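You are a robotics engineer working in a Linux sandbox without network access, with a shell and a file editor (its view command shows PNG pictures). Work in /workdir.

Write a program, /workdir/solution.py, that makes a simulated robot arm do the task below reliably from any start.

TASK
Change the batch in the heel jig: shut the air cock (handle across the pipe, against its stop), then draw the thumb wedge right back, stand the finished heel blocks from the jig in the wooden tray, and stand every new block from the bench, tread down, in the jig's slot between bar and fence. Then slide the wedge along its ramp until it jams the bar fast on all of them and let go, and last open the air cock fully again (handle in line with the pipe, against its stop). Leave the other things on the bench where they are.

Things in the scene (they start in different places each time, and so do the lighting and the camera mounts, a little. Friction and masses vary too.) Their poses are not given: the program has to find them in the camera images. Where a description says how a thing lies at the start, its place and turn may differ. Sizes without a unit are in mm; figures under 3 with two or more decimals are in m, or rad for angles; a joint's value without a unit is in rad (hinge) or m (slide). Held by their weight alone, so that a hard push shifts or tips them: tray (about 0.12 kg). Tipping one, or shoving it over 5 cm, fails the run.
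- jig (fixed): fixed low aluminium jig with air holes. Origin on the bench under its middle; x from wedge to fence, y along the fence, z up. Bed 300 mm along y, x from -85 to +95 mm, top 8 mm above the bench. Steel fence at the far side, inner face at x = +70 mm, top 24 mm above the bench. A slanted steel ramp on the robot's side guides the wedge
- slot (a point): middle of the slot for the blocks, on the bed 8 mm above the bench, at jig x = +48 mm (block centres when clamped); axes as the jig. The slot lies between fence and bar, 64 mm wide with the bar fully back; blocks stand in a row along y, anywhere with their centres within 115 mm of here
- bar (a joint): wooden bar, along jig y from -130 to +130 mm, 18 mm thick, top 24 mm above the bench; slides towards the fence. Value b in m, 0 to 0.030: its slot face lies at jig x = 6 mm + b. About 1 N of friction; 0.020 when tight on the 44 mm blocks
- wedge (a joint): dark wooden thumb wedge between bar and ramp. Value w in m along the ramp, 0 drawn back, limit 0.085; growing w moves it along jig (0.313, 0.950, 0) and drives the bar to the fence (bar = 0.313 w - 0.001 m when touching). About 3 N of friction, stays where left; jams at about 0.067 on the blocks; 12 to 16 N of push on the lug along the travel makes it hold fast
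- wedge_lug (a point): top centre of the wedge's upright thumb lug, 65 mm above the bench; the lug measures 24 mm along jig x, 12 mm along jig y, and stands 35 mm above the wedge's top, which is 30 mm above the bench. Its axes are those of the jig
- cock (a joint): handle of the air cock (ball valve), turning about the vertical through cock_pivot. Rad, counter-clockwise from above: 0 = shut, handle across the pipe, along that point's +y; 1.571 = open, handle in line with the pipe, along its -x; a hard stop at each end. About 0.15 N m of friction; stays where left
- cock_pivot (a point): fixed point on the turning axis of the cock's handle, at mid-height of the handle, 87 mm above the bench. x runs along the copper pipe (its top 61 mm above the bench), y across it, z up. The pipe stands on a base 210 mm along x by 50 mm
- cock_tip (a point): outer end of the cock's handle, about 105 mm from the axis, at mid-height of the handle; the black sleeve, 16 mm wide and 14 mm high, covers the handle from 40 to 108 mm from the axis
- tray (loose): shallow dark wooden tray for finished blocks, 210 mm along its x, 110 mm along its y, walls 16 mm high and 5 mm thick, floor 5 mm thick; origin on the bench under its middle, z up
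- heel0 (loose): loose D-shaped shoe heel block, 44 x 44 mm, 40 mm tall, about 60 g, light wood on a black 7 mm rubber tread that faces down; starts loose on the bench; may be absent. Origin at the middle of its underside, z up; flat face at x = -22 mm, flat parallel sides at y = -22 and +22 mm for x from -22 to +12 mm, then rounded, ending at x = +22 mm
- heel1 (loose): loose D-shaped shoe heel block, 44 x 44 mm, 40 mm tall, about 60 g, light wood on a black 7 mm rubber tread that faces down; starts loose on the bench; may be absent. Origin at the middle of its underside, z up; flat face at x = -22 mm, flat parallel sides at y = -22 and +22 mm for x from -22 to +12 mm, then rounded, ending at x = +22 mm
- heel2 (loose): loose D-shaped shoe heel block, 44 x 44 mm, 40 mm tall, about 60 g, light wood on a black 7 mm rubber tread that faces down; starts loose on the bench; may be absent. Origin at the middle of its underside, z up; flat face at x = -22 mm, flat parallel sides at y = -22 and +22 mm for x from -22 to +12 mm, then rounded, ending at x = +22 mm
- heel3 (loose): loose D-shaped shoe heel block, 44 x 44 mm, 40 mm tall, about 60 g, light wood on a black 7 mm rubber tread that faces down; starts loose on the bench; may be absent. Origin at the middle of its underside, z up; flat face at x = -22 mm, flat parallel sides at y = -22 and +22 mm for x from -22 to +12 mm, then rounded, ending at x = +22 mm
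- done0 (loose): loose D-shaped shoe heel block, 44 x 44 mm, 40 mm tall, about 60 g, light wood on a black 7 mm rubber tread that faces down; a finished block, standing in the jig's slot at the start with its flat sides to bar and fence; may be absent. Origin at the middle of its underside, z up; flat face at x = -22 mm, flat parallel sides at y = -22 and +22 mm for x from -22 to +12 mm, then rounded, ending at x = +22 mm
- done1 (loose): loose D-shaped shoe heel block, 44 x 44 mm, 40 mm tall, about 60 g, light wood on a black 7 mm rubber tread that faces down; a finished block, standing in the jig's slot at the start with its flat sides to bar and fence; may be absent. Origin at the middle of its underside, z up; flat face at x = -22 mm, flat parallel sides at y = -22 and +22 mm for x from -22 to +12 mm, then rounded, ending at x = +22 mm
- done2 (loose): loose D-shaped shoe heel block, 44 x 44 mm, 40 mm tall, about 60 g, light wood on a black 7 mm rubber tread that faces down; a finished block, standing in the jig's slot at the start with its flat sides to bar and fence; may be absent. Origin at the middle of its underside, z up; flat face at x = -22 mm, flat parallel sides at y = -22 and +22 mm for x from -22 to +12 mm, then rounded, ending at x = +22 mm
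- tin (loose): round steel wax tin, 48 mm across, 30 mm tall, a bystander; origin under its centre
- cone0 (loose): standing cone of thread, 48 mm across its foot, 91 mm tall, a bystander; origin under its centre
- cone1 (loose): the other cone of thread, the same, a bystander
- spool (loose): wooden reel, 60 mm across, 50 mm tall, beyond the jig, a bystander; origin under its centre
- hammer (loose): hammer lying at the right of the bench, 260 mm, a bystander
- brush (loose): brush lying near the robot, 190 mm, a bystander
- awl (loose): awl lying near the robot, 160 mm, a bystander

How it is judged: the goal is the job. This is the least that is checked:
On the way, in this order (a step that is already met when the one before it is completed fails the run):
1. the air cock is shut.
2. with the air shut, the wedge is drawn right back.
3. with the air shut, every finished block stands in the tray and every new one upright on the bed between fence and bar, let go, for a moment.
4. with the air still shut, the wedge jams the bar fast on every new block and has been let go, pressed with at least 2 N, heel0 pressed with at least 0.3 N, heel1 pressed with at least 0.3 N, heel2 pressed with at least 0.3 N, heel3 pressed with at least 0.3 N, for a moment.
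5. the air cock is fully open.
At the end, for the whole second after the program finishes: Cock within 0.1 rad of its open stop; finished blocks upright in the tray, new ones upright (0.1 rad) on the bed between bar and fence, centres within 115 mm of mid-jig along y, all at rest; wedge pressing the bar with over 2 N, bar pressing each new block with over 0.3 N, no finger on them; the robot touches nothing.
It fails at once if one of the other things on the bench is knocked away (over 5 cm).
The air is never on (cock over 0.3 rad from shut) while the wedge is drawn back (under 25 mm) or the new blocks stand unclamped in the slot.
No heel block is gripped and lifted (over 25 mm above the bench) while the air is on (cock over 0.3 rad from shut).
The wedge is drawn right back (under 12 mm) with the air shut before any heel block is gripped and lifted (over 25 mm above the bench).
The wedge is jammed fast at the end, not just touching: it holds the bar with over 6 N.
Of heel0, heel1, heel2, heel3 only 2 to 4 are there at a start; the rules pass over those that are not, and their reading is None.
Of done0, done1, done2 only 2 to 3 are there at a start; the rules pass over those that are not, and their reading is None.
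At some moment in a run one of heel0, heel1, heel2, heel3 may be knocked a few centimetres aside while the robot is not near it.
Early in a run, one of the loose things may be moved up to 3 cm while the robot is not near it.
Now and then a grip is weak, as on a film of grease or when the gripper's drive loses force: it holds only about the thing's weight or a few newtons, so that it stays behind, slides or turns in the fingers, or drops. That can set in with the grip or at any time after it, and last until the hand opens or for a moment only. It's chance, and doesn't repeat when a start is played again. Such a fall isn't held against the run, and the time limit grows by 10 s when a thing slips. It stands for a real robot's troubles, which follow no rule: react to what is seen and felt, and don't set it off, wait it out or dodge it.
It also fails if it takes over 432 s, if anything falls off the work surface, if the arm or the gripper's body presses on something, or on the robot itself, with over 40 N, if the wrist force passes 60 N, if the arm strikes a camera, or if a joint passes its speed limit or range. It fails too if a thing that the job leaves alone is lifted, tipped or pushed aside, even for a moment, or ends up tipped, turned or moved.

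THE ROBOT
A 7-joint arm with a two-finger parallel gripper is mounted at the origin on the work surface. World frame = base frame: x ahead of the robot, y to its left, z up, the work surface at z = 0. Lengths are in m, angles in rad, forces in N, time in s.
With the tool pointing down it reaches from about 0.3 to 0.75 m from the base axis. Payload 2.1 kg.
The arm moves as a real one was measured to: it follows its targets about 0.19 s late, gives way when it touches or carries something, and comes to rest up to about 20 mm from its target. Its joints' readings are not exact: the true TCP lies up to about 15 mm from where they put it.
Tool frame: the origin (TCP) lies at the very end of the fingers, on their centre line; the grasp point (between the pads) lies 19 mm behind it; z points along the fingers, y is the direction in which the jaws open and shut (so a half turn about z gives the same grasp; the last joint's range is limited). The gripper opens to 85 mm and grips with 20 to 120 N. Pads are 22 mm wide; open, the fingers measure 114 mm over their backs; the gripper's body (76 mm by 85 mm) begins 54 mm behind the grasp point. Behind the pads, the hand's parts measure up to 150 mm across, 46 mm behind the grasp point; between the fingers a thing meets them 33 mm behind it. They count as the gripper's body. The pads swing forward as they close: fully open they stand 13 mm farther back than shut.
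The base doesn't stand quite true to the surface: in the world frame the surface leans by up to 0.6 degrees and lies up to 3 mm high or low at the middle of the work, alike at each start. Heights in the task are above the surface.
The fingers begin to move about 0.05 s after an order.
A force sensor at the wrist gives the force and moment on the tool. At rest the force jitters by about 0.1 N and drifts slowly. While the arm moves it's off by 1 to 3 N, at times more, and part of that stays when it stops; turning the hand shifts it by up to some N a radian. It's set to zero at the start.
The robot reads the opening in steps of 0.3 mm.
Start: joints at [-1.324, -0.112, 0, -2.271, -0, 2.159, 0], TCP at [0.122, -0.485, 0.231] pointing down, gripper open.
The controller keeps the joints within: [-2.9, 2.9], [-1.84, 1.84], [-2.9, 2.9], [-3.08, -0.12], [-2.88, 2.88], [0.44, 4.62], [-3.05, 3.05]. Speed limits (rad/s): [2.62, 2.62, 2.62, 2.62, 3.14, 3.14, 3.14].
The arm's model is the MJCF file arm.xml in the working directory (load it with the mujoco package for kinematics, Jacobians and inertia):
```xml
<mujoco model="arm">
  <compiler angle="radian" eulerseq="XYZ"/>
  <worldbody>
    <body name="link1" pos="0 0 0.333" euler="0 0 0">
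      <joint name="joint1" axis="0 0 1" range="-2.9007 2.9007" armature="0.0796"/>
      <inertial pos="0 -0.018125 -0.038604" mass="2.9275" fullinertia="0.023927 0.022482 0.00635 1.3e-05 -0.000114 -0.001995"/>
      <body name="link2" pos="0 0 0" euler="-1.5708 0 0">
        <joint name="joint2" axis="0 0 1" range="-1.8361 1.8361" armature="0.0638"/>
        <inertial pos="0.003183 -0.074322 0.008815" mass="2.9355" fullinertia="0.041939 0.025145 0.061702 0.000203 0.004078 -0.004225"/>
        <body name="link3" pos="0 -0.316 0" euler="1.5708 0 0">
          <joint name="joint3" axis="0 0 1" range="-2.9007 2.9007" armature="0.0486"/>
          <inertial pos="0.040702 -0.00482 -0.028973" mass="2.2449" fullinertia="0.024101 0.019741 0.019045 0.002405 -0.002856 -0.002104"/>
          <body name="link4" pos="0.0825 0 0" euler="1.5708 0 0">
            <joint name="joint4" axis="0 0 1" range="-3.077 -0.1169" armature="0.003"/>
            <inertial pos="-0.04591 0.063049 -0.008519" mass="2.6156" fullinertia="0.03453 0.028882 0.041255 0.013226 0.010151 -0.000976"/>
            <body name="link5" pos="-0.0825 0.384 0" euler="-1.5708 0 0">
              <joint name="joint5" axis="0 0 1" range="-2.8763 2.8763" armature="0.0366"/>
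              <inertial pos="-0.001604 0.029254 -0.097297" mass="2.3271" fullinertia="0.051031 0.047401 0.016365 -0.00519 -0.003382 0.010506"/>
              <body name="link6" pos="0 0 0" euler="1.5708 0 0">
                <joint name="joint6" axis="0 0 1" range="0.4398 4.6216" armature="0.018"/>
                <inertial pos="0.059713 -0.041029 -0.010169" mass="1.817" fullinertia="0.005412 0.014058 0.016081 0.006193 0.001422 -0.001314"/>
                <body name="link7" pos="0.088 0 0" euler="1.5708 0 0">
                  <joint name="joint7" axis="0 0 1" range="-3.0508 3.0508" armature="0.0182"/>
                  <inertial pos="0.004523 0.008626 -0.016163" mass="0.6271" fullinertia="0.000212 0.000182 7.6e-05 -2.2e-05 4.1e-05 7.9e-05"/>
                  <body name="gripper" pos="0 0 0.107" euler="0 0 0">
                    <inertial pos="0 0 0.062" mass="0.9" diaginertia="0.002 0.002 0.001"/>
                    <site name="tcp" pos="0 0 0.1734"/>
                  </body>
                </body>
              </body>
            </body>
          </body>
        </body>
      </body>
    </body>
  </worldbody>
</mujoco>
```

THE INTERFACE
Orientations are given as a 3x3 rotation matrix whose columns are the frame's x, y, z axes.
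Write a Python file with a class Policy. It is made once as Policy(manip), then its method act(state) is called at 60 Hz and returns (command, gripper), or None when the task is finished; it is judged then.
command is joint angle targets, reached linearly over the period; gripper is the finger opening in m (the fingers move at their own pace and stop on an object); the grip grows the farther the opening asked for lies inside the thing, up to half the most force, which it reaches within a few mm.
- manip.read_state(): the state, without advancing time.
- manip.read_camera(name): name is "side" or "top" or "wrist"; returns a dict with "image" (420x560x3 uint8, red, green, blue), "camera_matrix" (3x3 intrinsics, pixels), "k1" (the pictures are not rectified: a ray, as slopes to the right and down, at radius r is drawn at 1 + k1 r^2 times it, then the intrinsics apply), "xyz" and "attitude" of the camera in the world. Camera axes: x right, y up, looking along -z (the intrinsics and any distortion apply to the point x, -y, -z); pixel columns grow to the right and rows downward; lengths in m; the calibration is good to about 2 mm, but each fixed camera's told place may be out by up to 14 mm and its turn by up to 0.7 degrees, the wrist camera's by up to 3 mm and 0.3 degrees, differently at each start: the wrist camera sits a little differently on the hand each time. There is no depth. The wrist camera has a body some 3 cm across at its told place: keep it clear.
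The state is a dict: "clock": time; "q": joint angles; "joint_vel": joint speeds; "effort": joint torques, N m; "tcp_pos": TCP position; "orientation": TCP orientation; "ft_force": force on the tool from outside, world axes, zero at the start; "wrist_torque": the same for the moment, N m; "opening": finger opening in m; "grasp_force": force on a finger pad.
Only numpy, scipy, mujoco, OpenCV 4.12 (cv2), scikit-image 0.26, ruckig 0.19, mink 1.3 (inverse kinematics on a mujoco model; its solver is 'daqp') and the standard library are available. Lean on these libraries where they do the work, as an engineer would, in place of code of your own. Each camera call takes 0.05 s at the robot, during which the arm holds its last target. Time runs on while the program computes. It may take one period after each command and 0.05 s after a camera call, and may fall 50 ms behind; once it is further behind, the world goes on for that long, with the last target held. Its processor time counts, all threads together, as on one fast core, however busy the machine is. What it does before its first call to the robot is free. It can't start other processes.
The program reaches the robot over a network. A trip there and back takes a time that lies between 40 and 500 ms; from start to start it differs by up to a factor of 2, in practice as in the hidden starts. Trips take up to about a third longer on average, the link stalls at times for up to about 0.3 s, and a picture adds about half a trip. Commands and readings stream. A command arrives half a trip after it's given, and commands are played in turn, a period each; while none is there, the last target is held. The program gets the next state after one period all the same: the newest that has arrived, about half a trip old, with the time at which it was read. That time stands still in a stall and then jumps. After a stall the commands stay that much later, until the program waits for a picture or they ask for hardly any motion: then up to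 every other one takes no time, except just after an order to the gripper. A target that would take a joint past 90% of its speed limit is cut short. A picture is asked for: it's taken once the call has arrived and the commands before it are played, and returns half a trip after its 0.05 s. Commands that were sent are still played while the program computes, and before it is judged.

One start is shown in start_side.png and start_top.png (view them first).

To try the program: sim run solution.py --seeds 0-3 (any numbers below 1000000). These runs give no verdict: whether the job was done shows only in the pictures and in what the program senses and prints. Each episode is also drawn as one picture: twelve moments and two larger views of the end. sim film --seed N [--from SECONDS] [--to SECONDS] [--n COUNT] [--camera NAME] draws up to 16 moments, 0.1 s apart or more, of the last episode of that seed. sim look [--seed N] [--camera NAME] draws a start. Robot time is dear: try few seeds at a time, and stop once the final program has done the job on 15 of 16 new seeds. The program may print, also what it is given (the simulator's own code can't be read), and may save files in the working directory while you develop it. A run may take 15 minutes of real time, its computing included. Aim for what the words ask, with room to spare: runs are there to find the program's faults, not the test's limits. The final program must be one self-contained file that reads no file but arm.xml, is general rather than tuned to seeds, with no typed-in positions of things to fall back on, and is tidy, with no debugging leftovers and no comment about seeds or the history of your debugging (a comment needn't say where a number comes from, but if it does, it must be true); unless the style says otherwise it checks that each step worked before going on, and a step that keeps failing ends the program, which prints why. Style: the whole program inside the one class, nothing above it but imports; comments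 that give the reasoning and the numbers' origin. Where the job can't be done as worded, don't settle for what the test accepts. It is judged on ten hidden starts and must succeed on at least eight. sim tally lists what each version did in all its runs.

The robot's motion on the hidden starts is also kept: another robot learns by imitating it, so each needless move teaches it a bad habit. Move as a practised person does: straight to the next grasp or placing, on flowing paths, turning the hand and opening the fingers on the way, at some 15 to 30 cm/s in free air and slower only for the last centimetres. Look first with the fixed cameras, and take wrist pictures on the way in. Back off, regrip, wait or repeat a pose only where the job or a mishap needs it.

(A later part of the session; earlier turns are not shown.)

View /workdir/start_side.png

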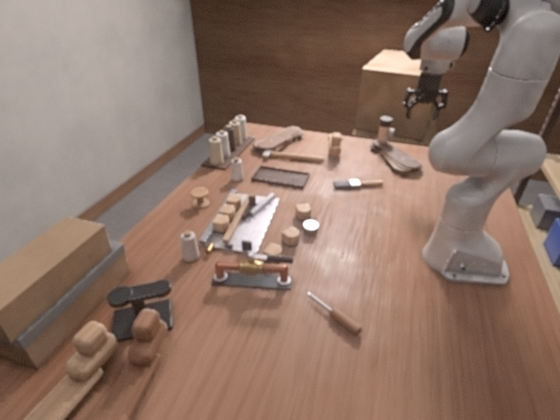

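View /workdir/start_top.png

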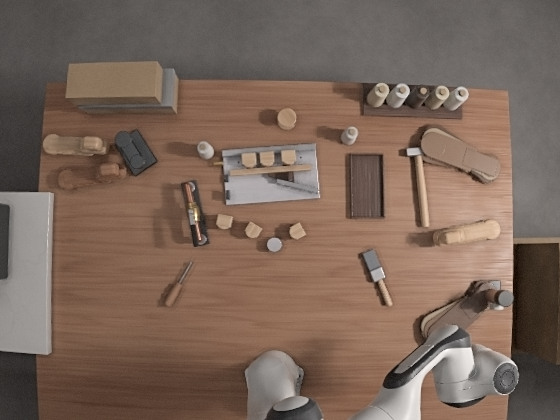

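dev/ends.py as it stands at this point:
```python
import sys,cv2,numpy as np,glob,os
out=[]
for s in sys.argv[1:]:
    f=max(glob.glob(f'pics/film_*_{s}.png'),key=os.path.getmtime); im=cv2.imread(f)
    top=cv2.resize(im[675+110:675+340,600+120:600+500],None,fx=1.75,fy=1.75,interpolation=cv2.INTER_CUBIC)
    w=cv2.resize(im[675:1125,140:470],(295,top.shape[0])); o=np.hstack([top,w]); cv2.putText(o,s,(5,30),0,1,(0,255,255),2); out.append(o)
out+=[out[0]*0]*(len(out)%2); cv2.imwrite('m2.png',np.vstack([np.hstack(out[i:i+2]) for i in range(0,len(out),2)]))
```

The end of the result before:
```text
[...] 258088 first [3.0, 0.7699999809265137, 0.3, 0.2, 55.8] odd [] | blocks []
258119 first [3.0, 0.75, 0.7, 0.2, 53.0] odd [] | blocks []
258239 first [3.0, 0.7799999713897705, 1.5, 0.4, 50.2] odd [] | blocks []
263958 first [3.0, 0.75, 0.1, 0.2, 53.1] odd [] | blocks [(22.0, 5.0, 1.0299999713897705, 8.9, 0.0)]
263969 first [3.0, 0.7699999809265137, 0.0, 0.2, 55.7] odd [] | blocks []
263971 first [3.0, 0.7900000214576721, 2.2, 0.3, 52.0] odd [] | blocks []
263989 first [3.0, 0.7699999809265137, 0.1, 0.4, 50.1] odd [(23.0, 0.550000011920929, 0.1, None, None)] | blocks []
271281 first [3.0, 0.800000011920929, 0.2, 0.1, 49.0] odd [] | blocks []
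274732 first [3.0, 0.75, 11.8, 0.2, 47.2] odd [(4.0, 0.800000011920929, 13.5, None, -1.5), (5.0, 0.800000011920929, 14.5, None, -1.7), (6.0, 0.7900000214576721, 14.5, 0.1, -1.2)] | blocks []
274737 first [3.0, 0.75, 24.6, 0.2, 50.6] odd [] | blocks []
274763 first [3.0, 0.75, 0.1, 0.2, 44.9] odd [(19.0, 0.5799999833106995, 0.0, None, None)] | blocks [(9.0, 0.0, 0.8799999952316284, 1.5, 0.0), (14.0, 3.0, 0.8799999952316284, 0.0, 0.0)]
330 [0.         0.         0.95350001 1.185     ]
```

```bash
cd /workdir && md5sum solution.py && sim run solution.py --seeds 108-111 2>&1 | tail -70; python dev/ends.py 108 109 110 111
```

```text
781d3c947b40f9b35315a2f718df1d8f  solution.py
seed 108: ran (103.81 s, 3.48 s of it while the program computed)
  peaks (forces smoothed over 0.04 s; joint_speed as a share of its limit): {'wrist_N': 14.43, 'joint_speed': 0.52}
  printed:
    A block doesn't look right in its place; taking a closer look.
    Batch changed in 102 s.
seed 109: ran (60.27 s, 1.63 s of it while the program computed)
  peaks (forces smoothed over 0.04 s; joint_speed as a share of its limit): {'wrist_N': 14.64, 'joint_speed': 0.53}
  printed:
    Batch changed in 59 s.
seed 110: ran (68.79 s, 1.65 s of it while the program computed)
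  peaks (forces smoothed over 0.04 s; joint_speed as a share of its limit): {'wrist_N': 14.82, 'joint_speed': 0.46}
  printed:
    Batch changed in 67 s.
seed 111: ran (71.48 s, 1.92 s of it while the program computed)
  peaks (forces smoothed over 0.04 s; joint_speed as a share of its limit): {'wrist_N': 13.89, 'joint_speed': 0.53}
  printed:
    Batch changed in 70 s.
seed 108 drawn, picture: /workdir/pics/film_41_108.png
seed 109 drawn, picture: /workdir/pics/film_41_109.png
seed 110 drawn, picture: /workdir/pics/film_41_110.png
seed 111 drawn, picture: /workdir/pics/film_41_111.png
4 run
```

View /workdir/m2.png

View /workdir/pics/film_41_108.png

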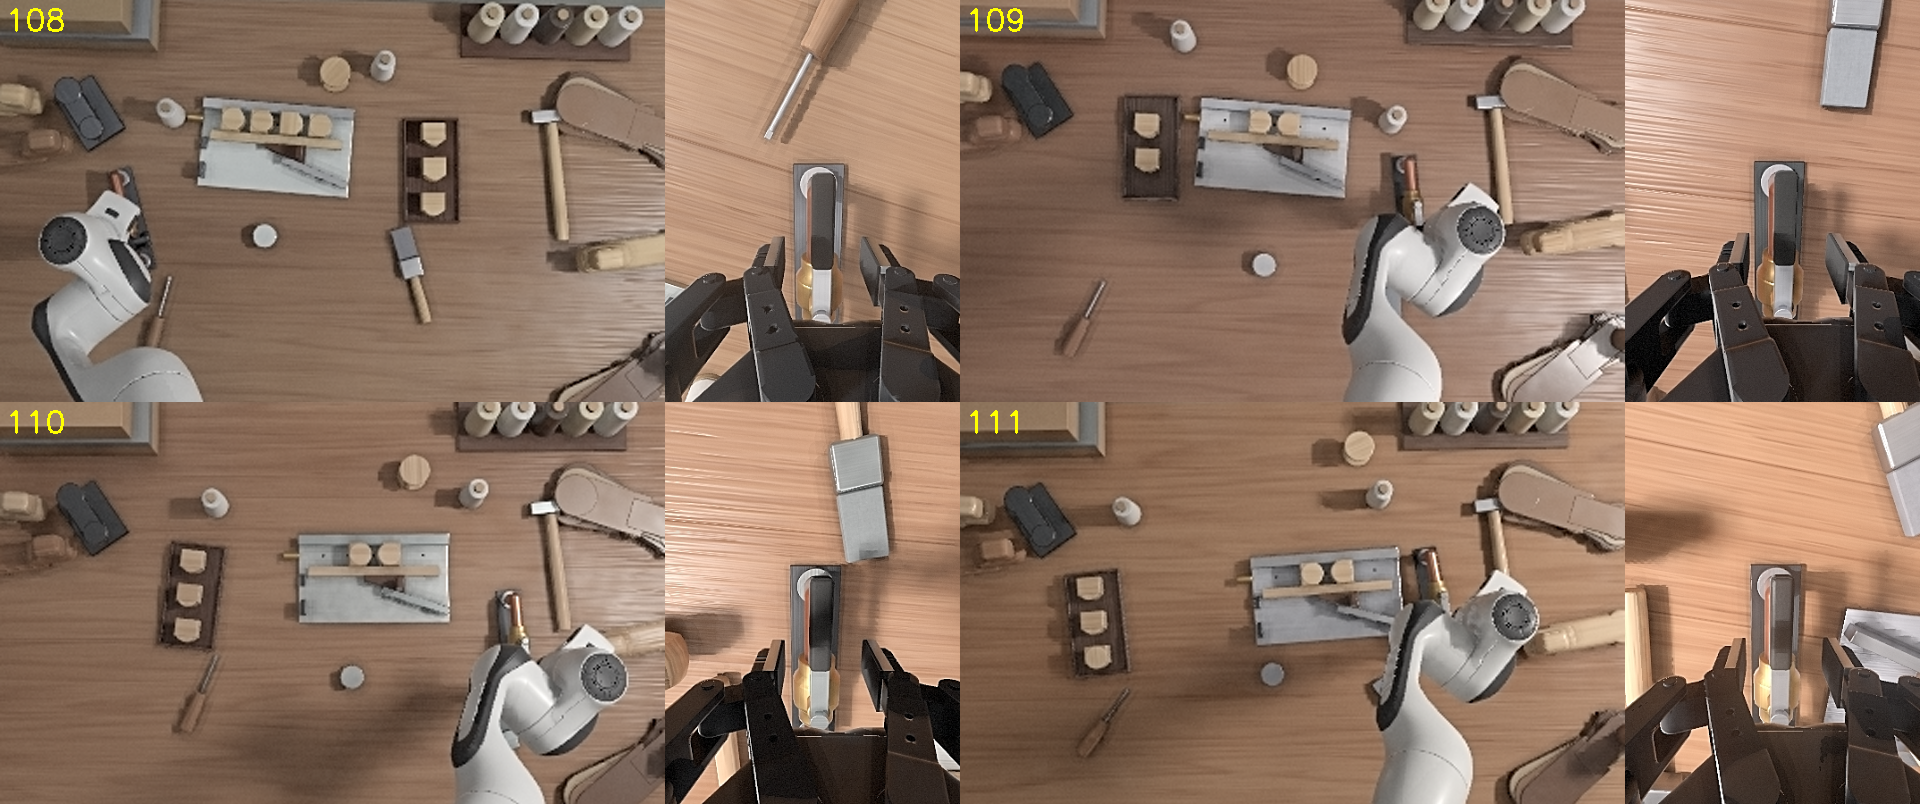

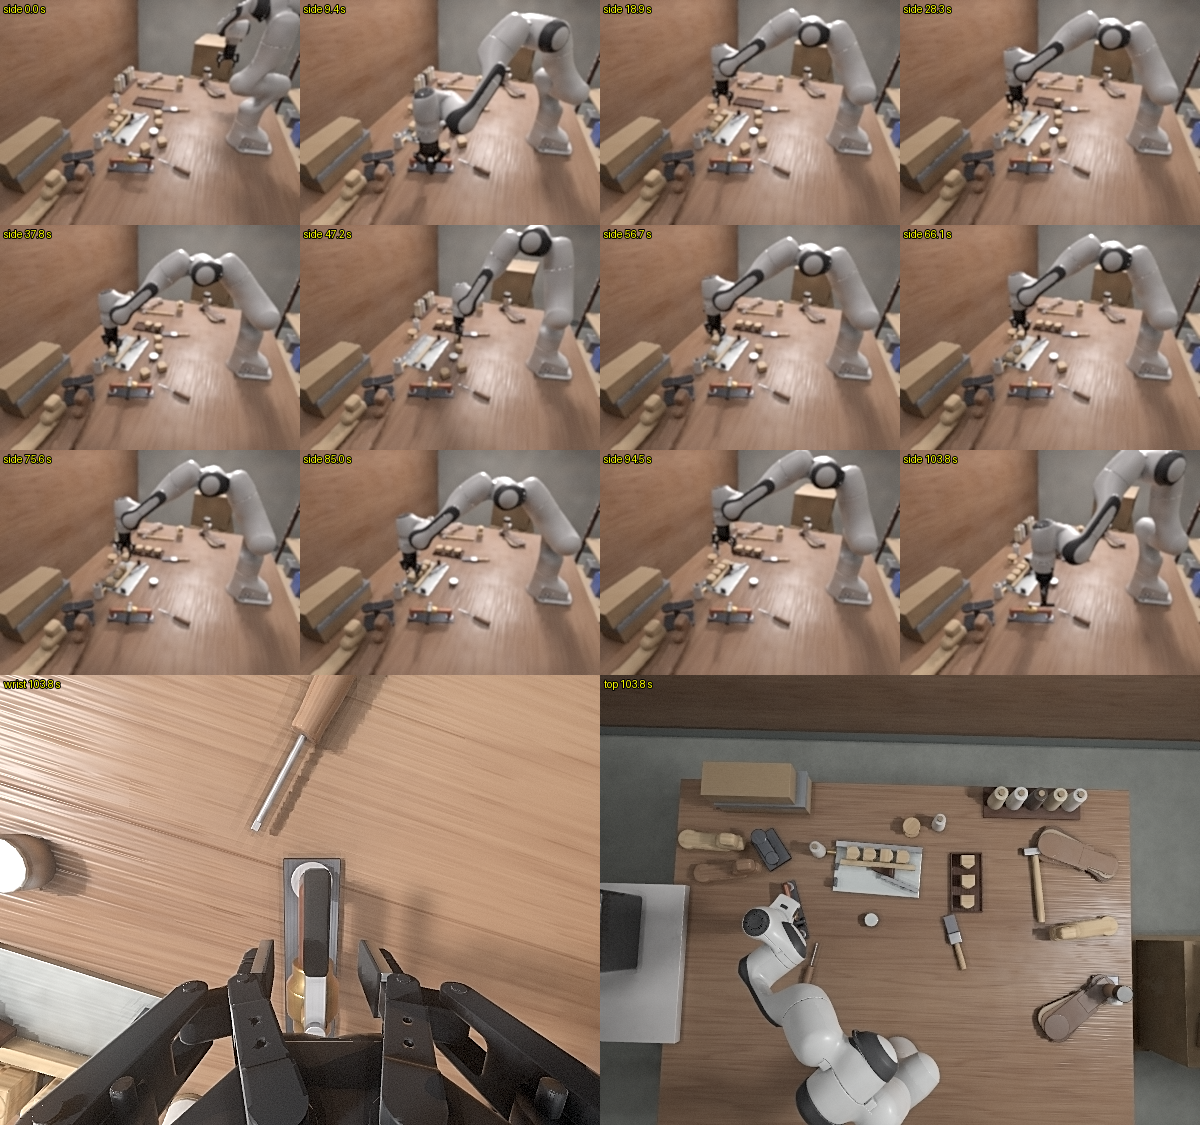

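```bash
cd /workdir && sim film --seed 108 --from 76 --to 91 --n 16 --camera wrist; sim run solution.py --seeds 112-115 2>&1 | grep -v drawn; python dev/ends.py 112 113 114 115
```

```text
picture: /workdir/pics/part_8_108.png
seed 112: ran (73.85 s, 1.89 s of it while the program computed)
  peaks (forces smoothed over 0.04 s; joint_speed as a share of its limit): {'wrist_N': 14.71, 'joint_speed': 0.53}
  printed:
    Batch changed in 72 s.
seed 113: ran (67.43 s, 1.47 s of it while the program computed)
  peaks (forces smoothed over 0.04 s; joint_speed as a share of its limit): {'wrist_N': 14.59, 'joint_speed': 0.52}
  printed:
    Batch changed in 66 s.
seed 114: ran (78.81 s, 2.32 s of it while the program computed)
  peaks (forces smoothed over 0.04 s; joint_speed as a share of its limit): {'wrist_N': 14.48, 'joint_speed': 0.54}
  printed:
    Batch changed in 77 s.
seed 115: ran (83.62 s, 2.26 s of it while the program computed)
  peaks (forces smoothed over 0.04 s; joint_speed as a share of its limit): {'wrist_N': 14.35, 'joint_speed': 0.55}
  printed:
    Batch changed in 82 s.
4 run
```

View /workdir/m2.png

View /workdir/pics/part_8_108.png

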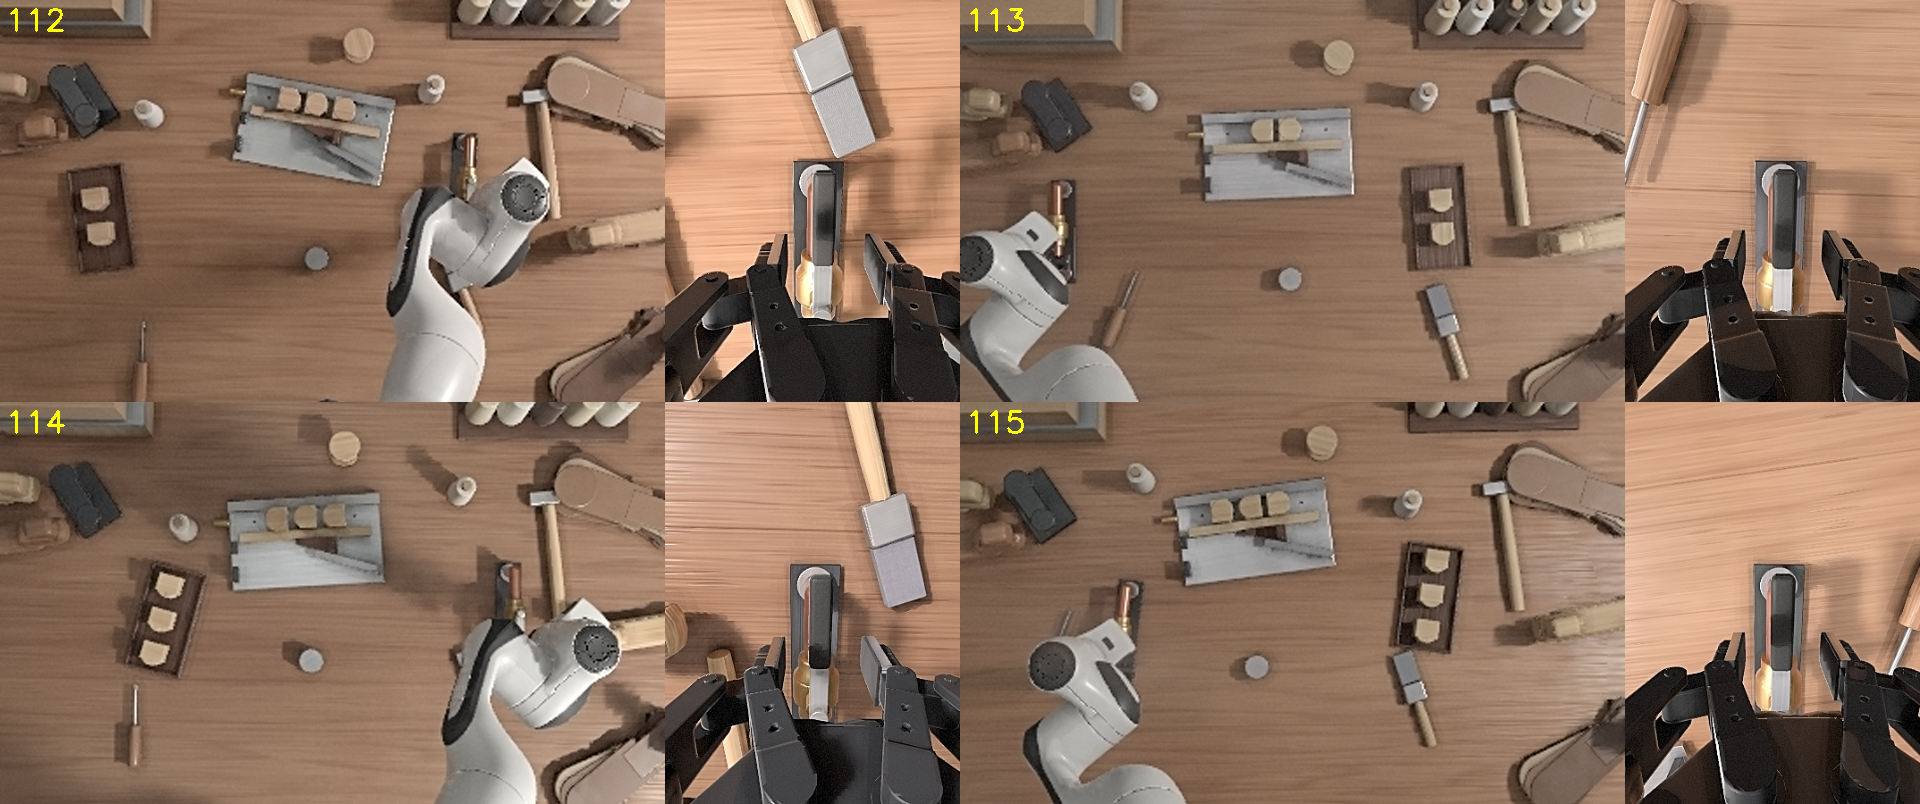

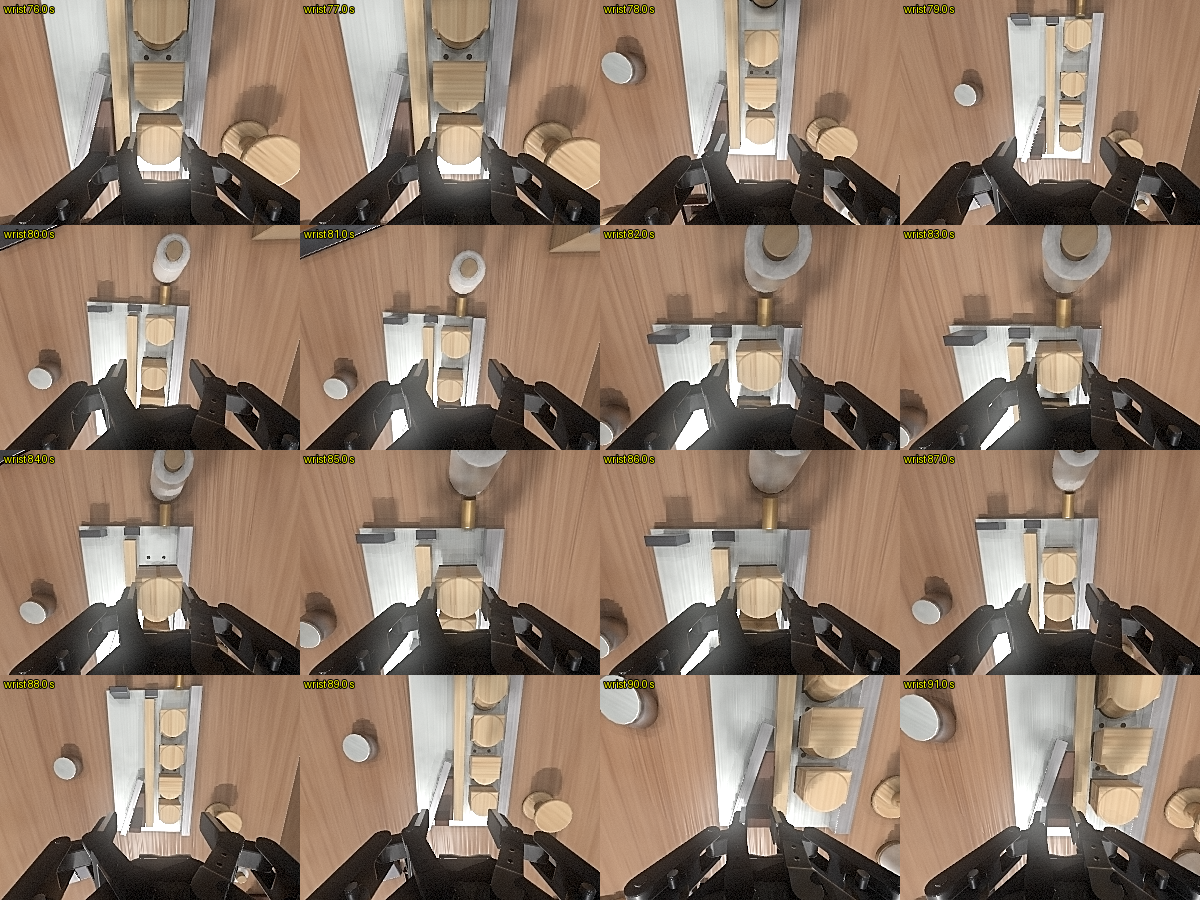

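```bash
cd /workdir && sim run solution.py --seeds 116-119 2>&1 | grep -v drawn; python dev/ends.py 116 117 118 119
```

View /workdir/m2.png

```text
seed 116: ran (100.09 s, 3.17 s of it while the program computed)
  peaks (forces smoothed over 0.04 s; joint_speed as a share of its limit): {'wrist_N': 14.36, 'joint_speed': 0.55}
  printed:
    A block slipped out of the fingers; looking for it.
    Batch changed in 99 s.
seed 117: ran (77.26 s, 1.78 s of it while the program computed)
  peaks (forces smoothed over 0.04 s; joint_speed as a share of its limit): {'wrist_N': 15.14, 'joint_speed': 0.53}
  printed:
    Batch changed in 76 s.
seed 118: ran (66.8 s, 1.63 s of it while the program computed)
  peaks (forces smoothed over 0.04 s; joint_speed as a share of its limit): {'wrist_N': 14.76, 'joint_speed': 0.54}
  printed:
    Batch changed in 65 s.
seed 119: ran (62.09 s, 1.66 s of it while the program computed)
  peaks (forces smoothed over 0.04 s; joint_speed as a share of its limit): {'wrist_N': 14.25, 'joint_speed': 0.53}
  printed:
    Batch changed in 61 s.
4 run
```

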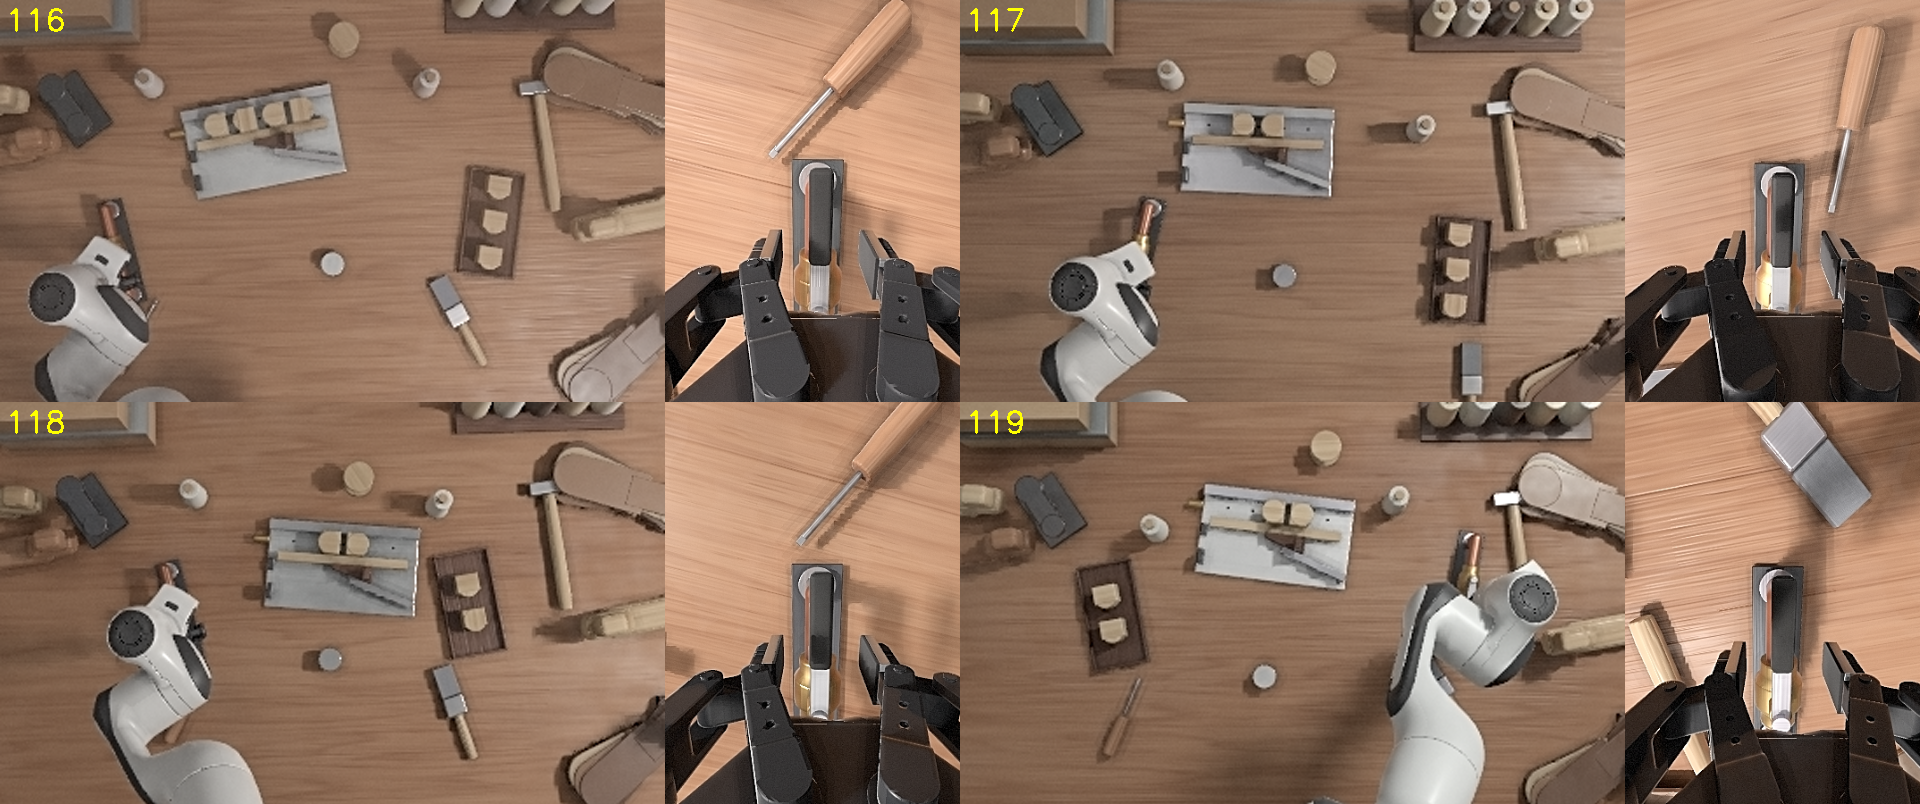

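```bash
cd /workdir && sim run solution.py --seeds 120-123 2>&1 | grep -v drawn; python dev/ends.py 120 121 122 123; md5sum solution.py
```

View /workdir/m2.png

```text
seed 120: ran (82.28 s, 2.43 s of it while the program computed)
  peaks (forces smoothed over 0.04 s; joint_speed as a share of its limit): {'wrist_N': 14.8, 'joint_speed': 0.54}
  printed:
    Batch changed in 81 s.
seed 121: ran (69.93 s, 2.03 s of it while the program computed)
  peaks (forces smoothed over 0.04 s; joint_speed as a share of its limit): {'wrist_N': 14.36, 'joint_speed': 0.53}
  printed:
    Batch changed in 68 s.
seed 122: ran (72.29 s, 2.9 s of it while the program computed)
  peaks (forces smoothed over 0.04 s; joint_speed as a share of its limit): {'wrist_N': 16.07, 'joint_speed': 0.54}
  printed:
    Batch changed in 71 s.
seed 123: ran (72.62 s, 2.67 s of it while the program computed)
  peaks (forces smoothed over 0.04 s; joint_speed as a share of its limit): {'wrist_N': 14.23, 'joint_speed': 0.54}
  printed:
    Batch changed in 71 s.
4 run
781d3c947b40f9b35315a2f718df1d8f  solution.py
```

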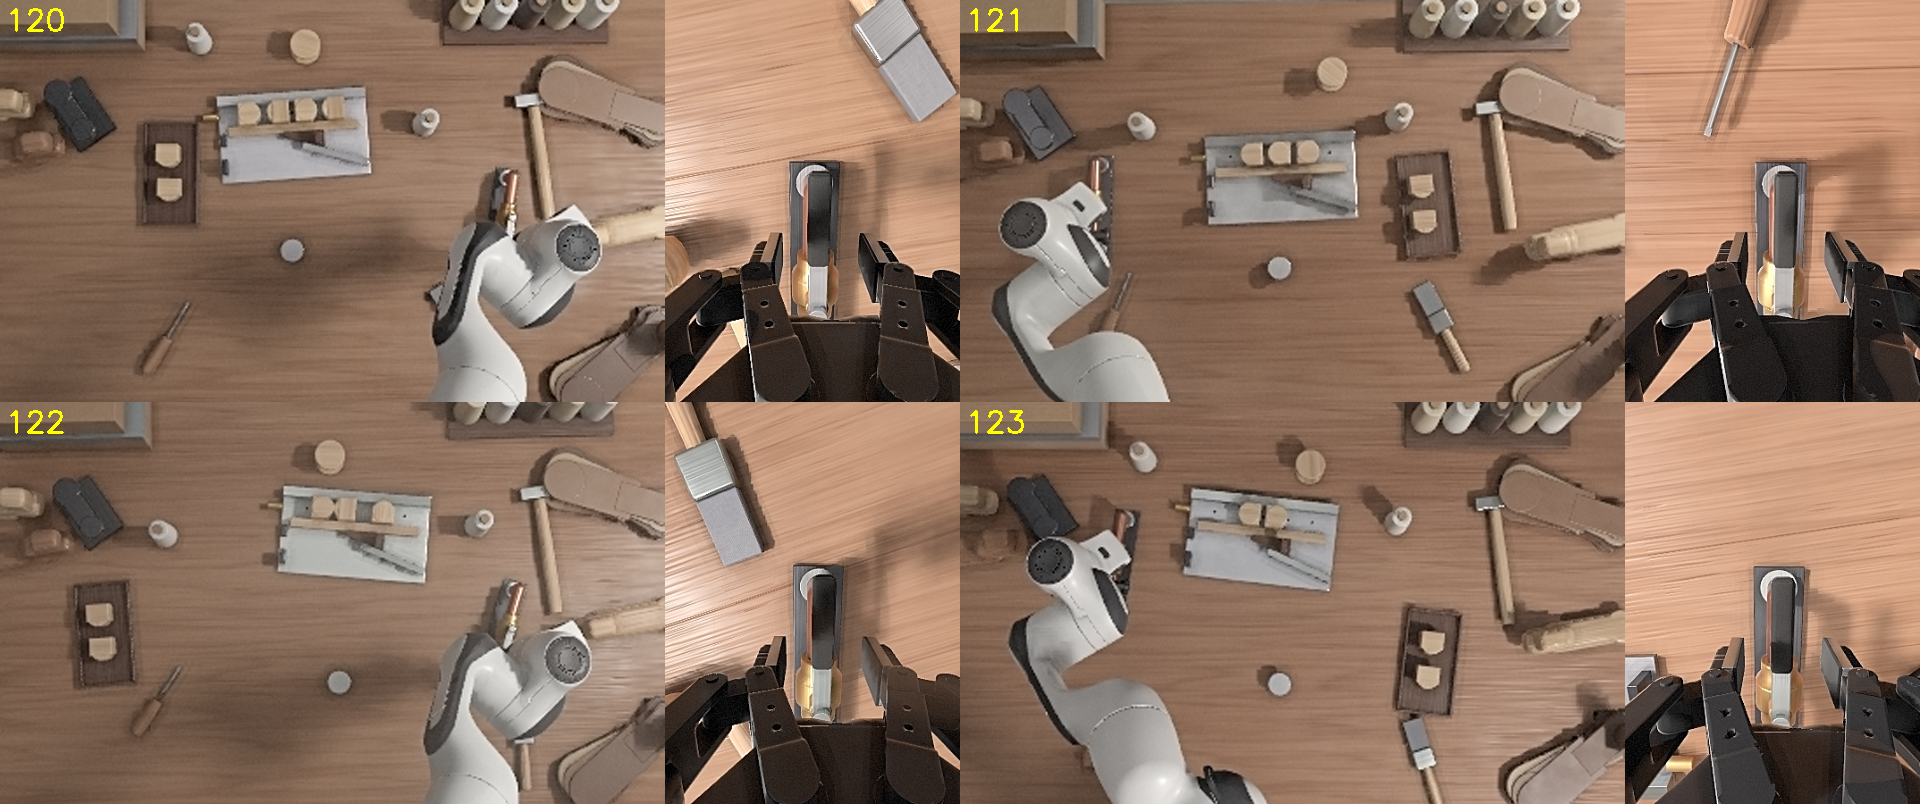

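```bash
cd /workdir && sim film --seed 122 --from 48 --to 65 --n 12 --camera wrist; sim film --seed 116 --from 20 --to 90 --n 16 --camera top; sim tally; cat dev/ends.py; sed -n 1,45p solution.py; grep -n -i "seed\|debug\|open(\|pickle\|imwrite" solution.py; wc -l solution.py
```

```text
picture: /workdir/pics/part_9_122.png
picture: /workdir/pics/part_10_116.png
versions 1-4: 5 runs
version 5, dev/dbg.py: 4 runs, on seeds 6,9,22,32; peak wrist force 15 N, highest fall 0 mm, largest shift of a thing to be left alone 0 mm
version 6, dev/probe.py: 2 runs, on seeds 22,32; peak wrist force 14 N, highest fall 0 mm, largest shift of a thing to be left alone 0 mm
version 7, dev/drop.py: 2 runs, on seeds 11-12; peak wrist force 14 N, highest fall 40 mm, largest shift of a thing to be left alone 0 mm
version 8, dev/probe.py: 1 runs, on seeds 32; peak wrist force 14 N, highest fall 0 mm, largest shift of a thing to be left alone 0 mm
version 9, dev/drop.py: 3 runs, on seeds 12-14; peak wrist force 17 N, highest fall 52 mm, largest shift of a thing to be left alone 0 mm
version 10, dev/drop.py: 4 runs, on seeds 13-16; peak wrist force 62 N, highest fall 69 mm, largest shift of a thing to be left alone 0 mm
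version 11, dev/drop.py: 4 runs, on seeds 13-15,17; peak wrist force 16 N, highest fall 72 mm, largest shift of a thing to be left alone 0 mm
version 12, solution.py: 4 runs, on seeds 100-103; peak wrist force 15 N, highest fall 0 mm, largest shift of a thing to be left alone 0 mm
version 13, dev/dbg.py: 1 runs, on seeds 102; peak wrist force 15 N, highest fall 0 mm, largest shift of a thing to be left alone 0 mm
version 14, solution.py: 4 runs, on seeds 104-107; peak wrist force 27 N, highest fall 0 mm, largest shift of a thing to be left alone 0 mm
version 15, dev/dbg.py: 3 runs, on seeds 104,106-107; peak wrist force 27 N, highest fall 0 mm, largest shift of a thing to be left alone 0 mm
version 16, solution.py as it stands: 16 runs, on seeds 108-123; peak wrist force 16 N, highest fall 0 mm, largest shift of a thing to be left alone 0 mm
import sys,cv2,numpy as np,glob,os
out=[]
for s in sys.argv[1:]:
    f=max(glob.glob(f'pics/film_*_{s}.png'),key=os.path.getmtime); im=cv2.imread(f)
    top=cv2.resize(im[675+110:675+340,600+120:600+500],None,fx=1.75,fy=1.75,interpolation=cv2.INTER_CUBIC)
    w=cv2.resize(im[675:1125,140:470],(295,top.shape[0])); o=np.hstack([top,w]); cv2.putText(o,s,(5,30),0,1,(0,255,255),2); out.append(o)
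out+=[out[0]*0]*(len(out)%2); cv2.imwrite('m2.png',np.vstack([np.hstack(out[i:i+2]) for i in range(0,len(out),2)]))
from collections import deque
from itertools import pairwise, product
from operator import itemgetter
from types import SimpleNamespace

import cv2
import mink
import mujoco
import numpy as np
from scipy.optimize import linear_sum_assignment
from scipy.spatial import ConvexHull
from scipy.spatial.distance import cdist
from scipy.spatial.transform import Rotation


class Policy:
    """Changes the batch in the heel jig.

    The top camera gives the layout. A wrist picture on the way in to each grasp places the thing
    relative to the hand, which cancels the error of the joint readings. The job is a generator that
    yields one command a period; a step that keeps failing raises RuntimeError, which ends it.
    Lengths are in m unless marked, forces in N.
    """

    DT = 1 / 60
    TRIES = 4

    # The arm is a spring to its targets: joint springs and dampers plus a Cartesian set at the
    # flange. The stiffnesses agree with a fit of logged torques to target errors; the dampers are
    # assumed values that give about the stated lag.
    JOINT_SPRING = np.array([40, 30, 50, 25, 35, 25, 10.0])
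    JOINT_DAMPER = np.array([4, 6, 5, 5, 3, 2, 1.0])
    FLANGE_SPRING = np.array([400, 400, 400, 15, 15, 15.0])
    FLANGE_DAMPER = np.array([37, 37, 37, 2, 2, 2.0])
    # Torque beyond the rigid model, fitted to logged free motion: a constant and a share of the
    # gravity torque, once as a bias and once as dry friction. Joint 5's friction is a guess.
    BIAS = np.array([[-0.40, -0.79, 0.0, -1.15, 0.0, 0.04, 0.0], [0, 0.032, 0, 0.096, 0, 0, 0]])
    FRICTION = np.array([[0.82, 0.50, 0.85, 0.72, 0.50, 0.71, 0.52], [0, 0.019, 0, 0.009, 0, 0, 0]])

    FAST, NEAR, SLOW = 0.28, 0.14, 0.05         # m/s: free air, beside things, last centimetre
    TURN_RATE = 1.6                             # rad/s, half the wrist joints' limit

    TRAVEL = np.array([0.313, 0.950, 0.0])      # of the wedge, in the jig's frame
    LUG = np.array([-0.032, -0.111, 0.065])     # its top when drawn back, measured in wrist pictures
    JAMMED = 0.067
1622 solution.py
```

View /workdir/pics/part_9_122.png

View /workdir/pics/part_10_116.png

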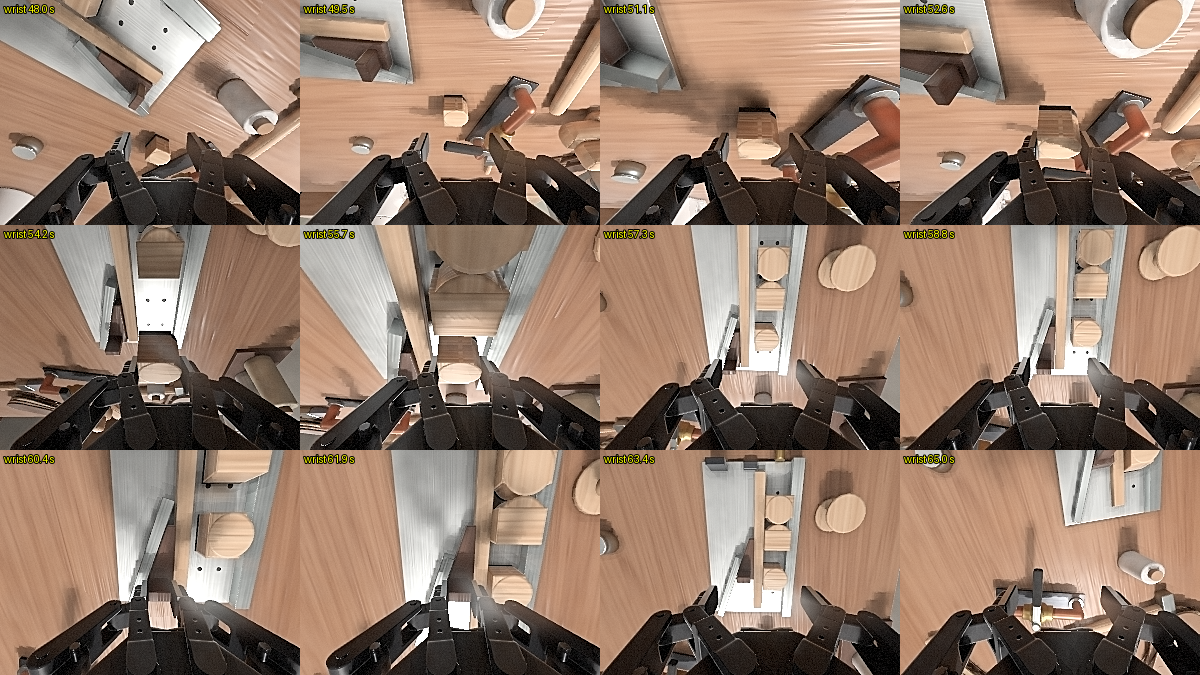

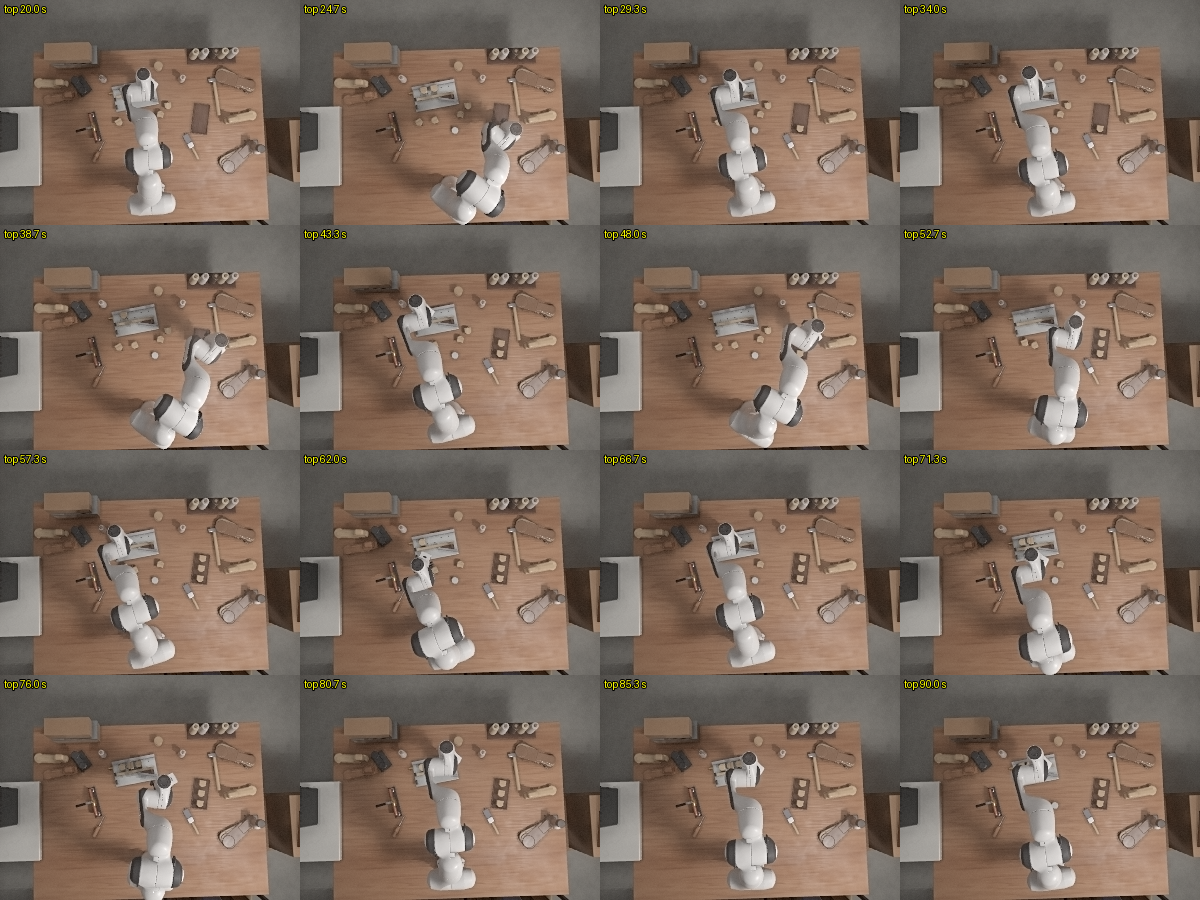

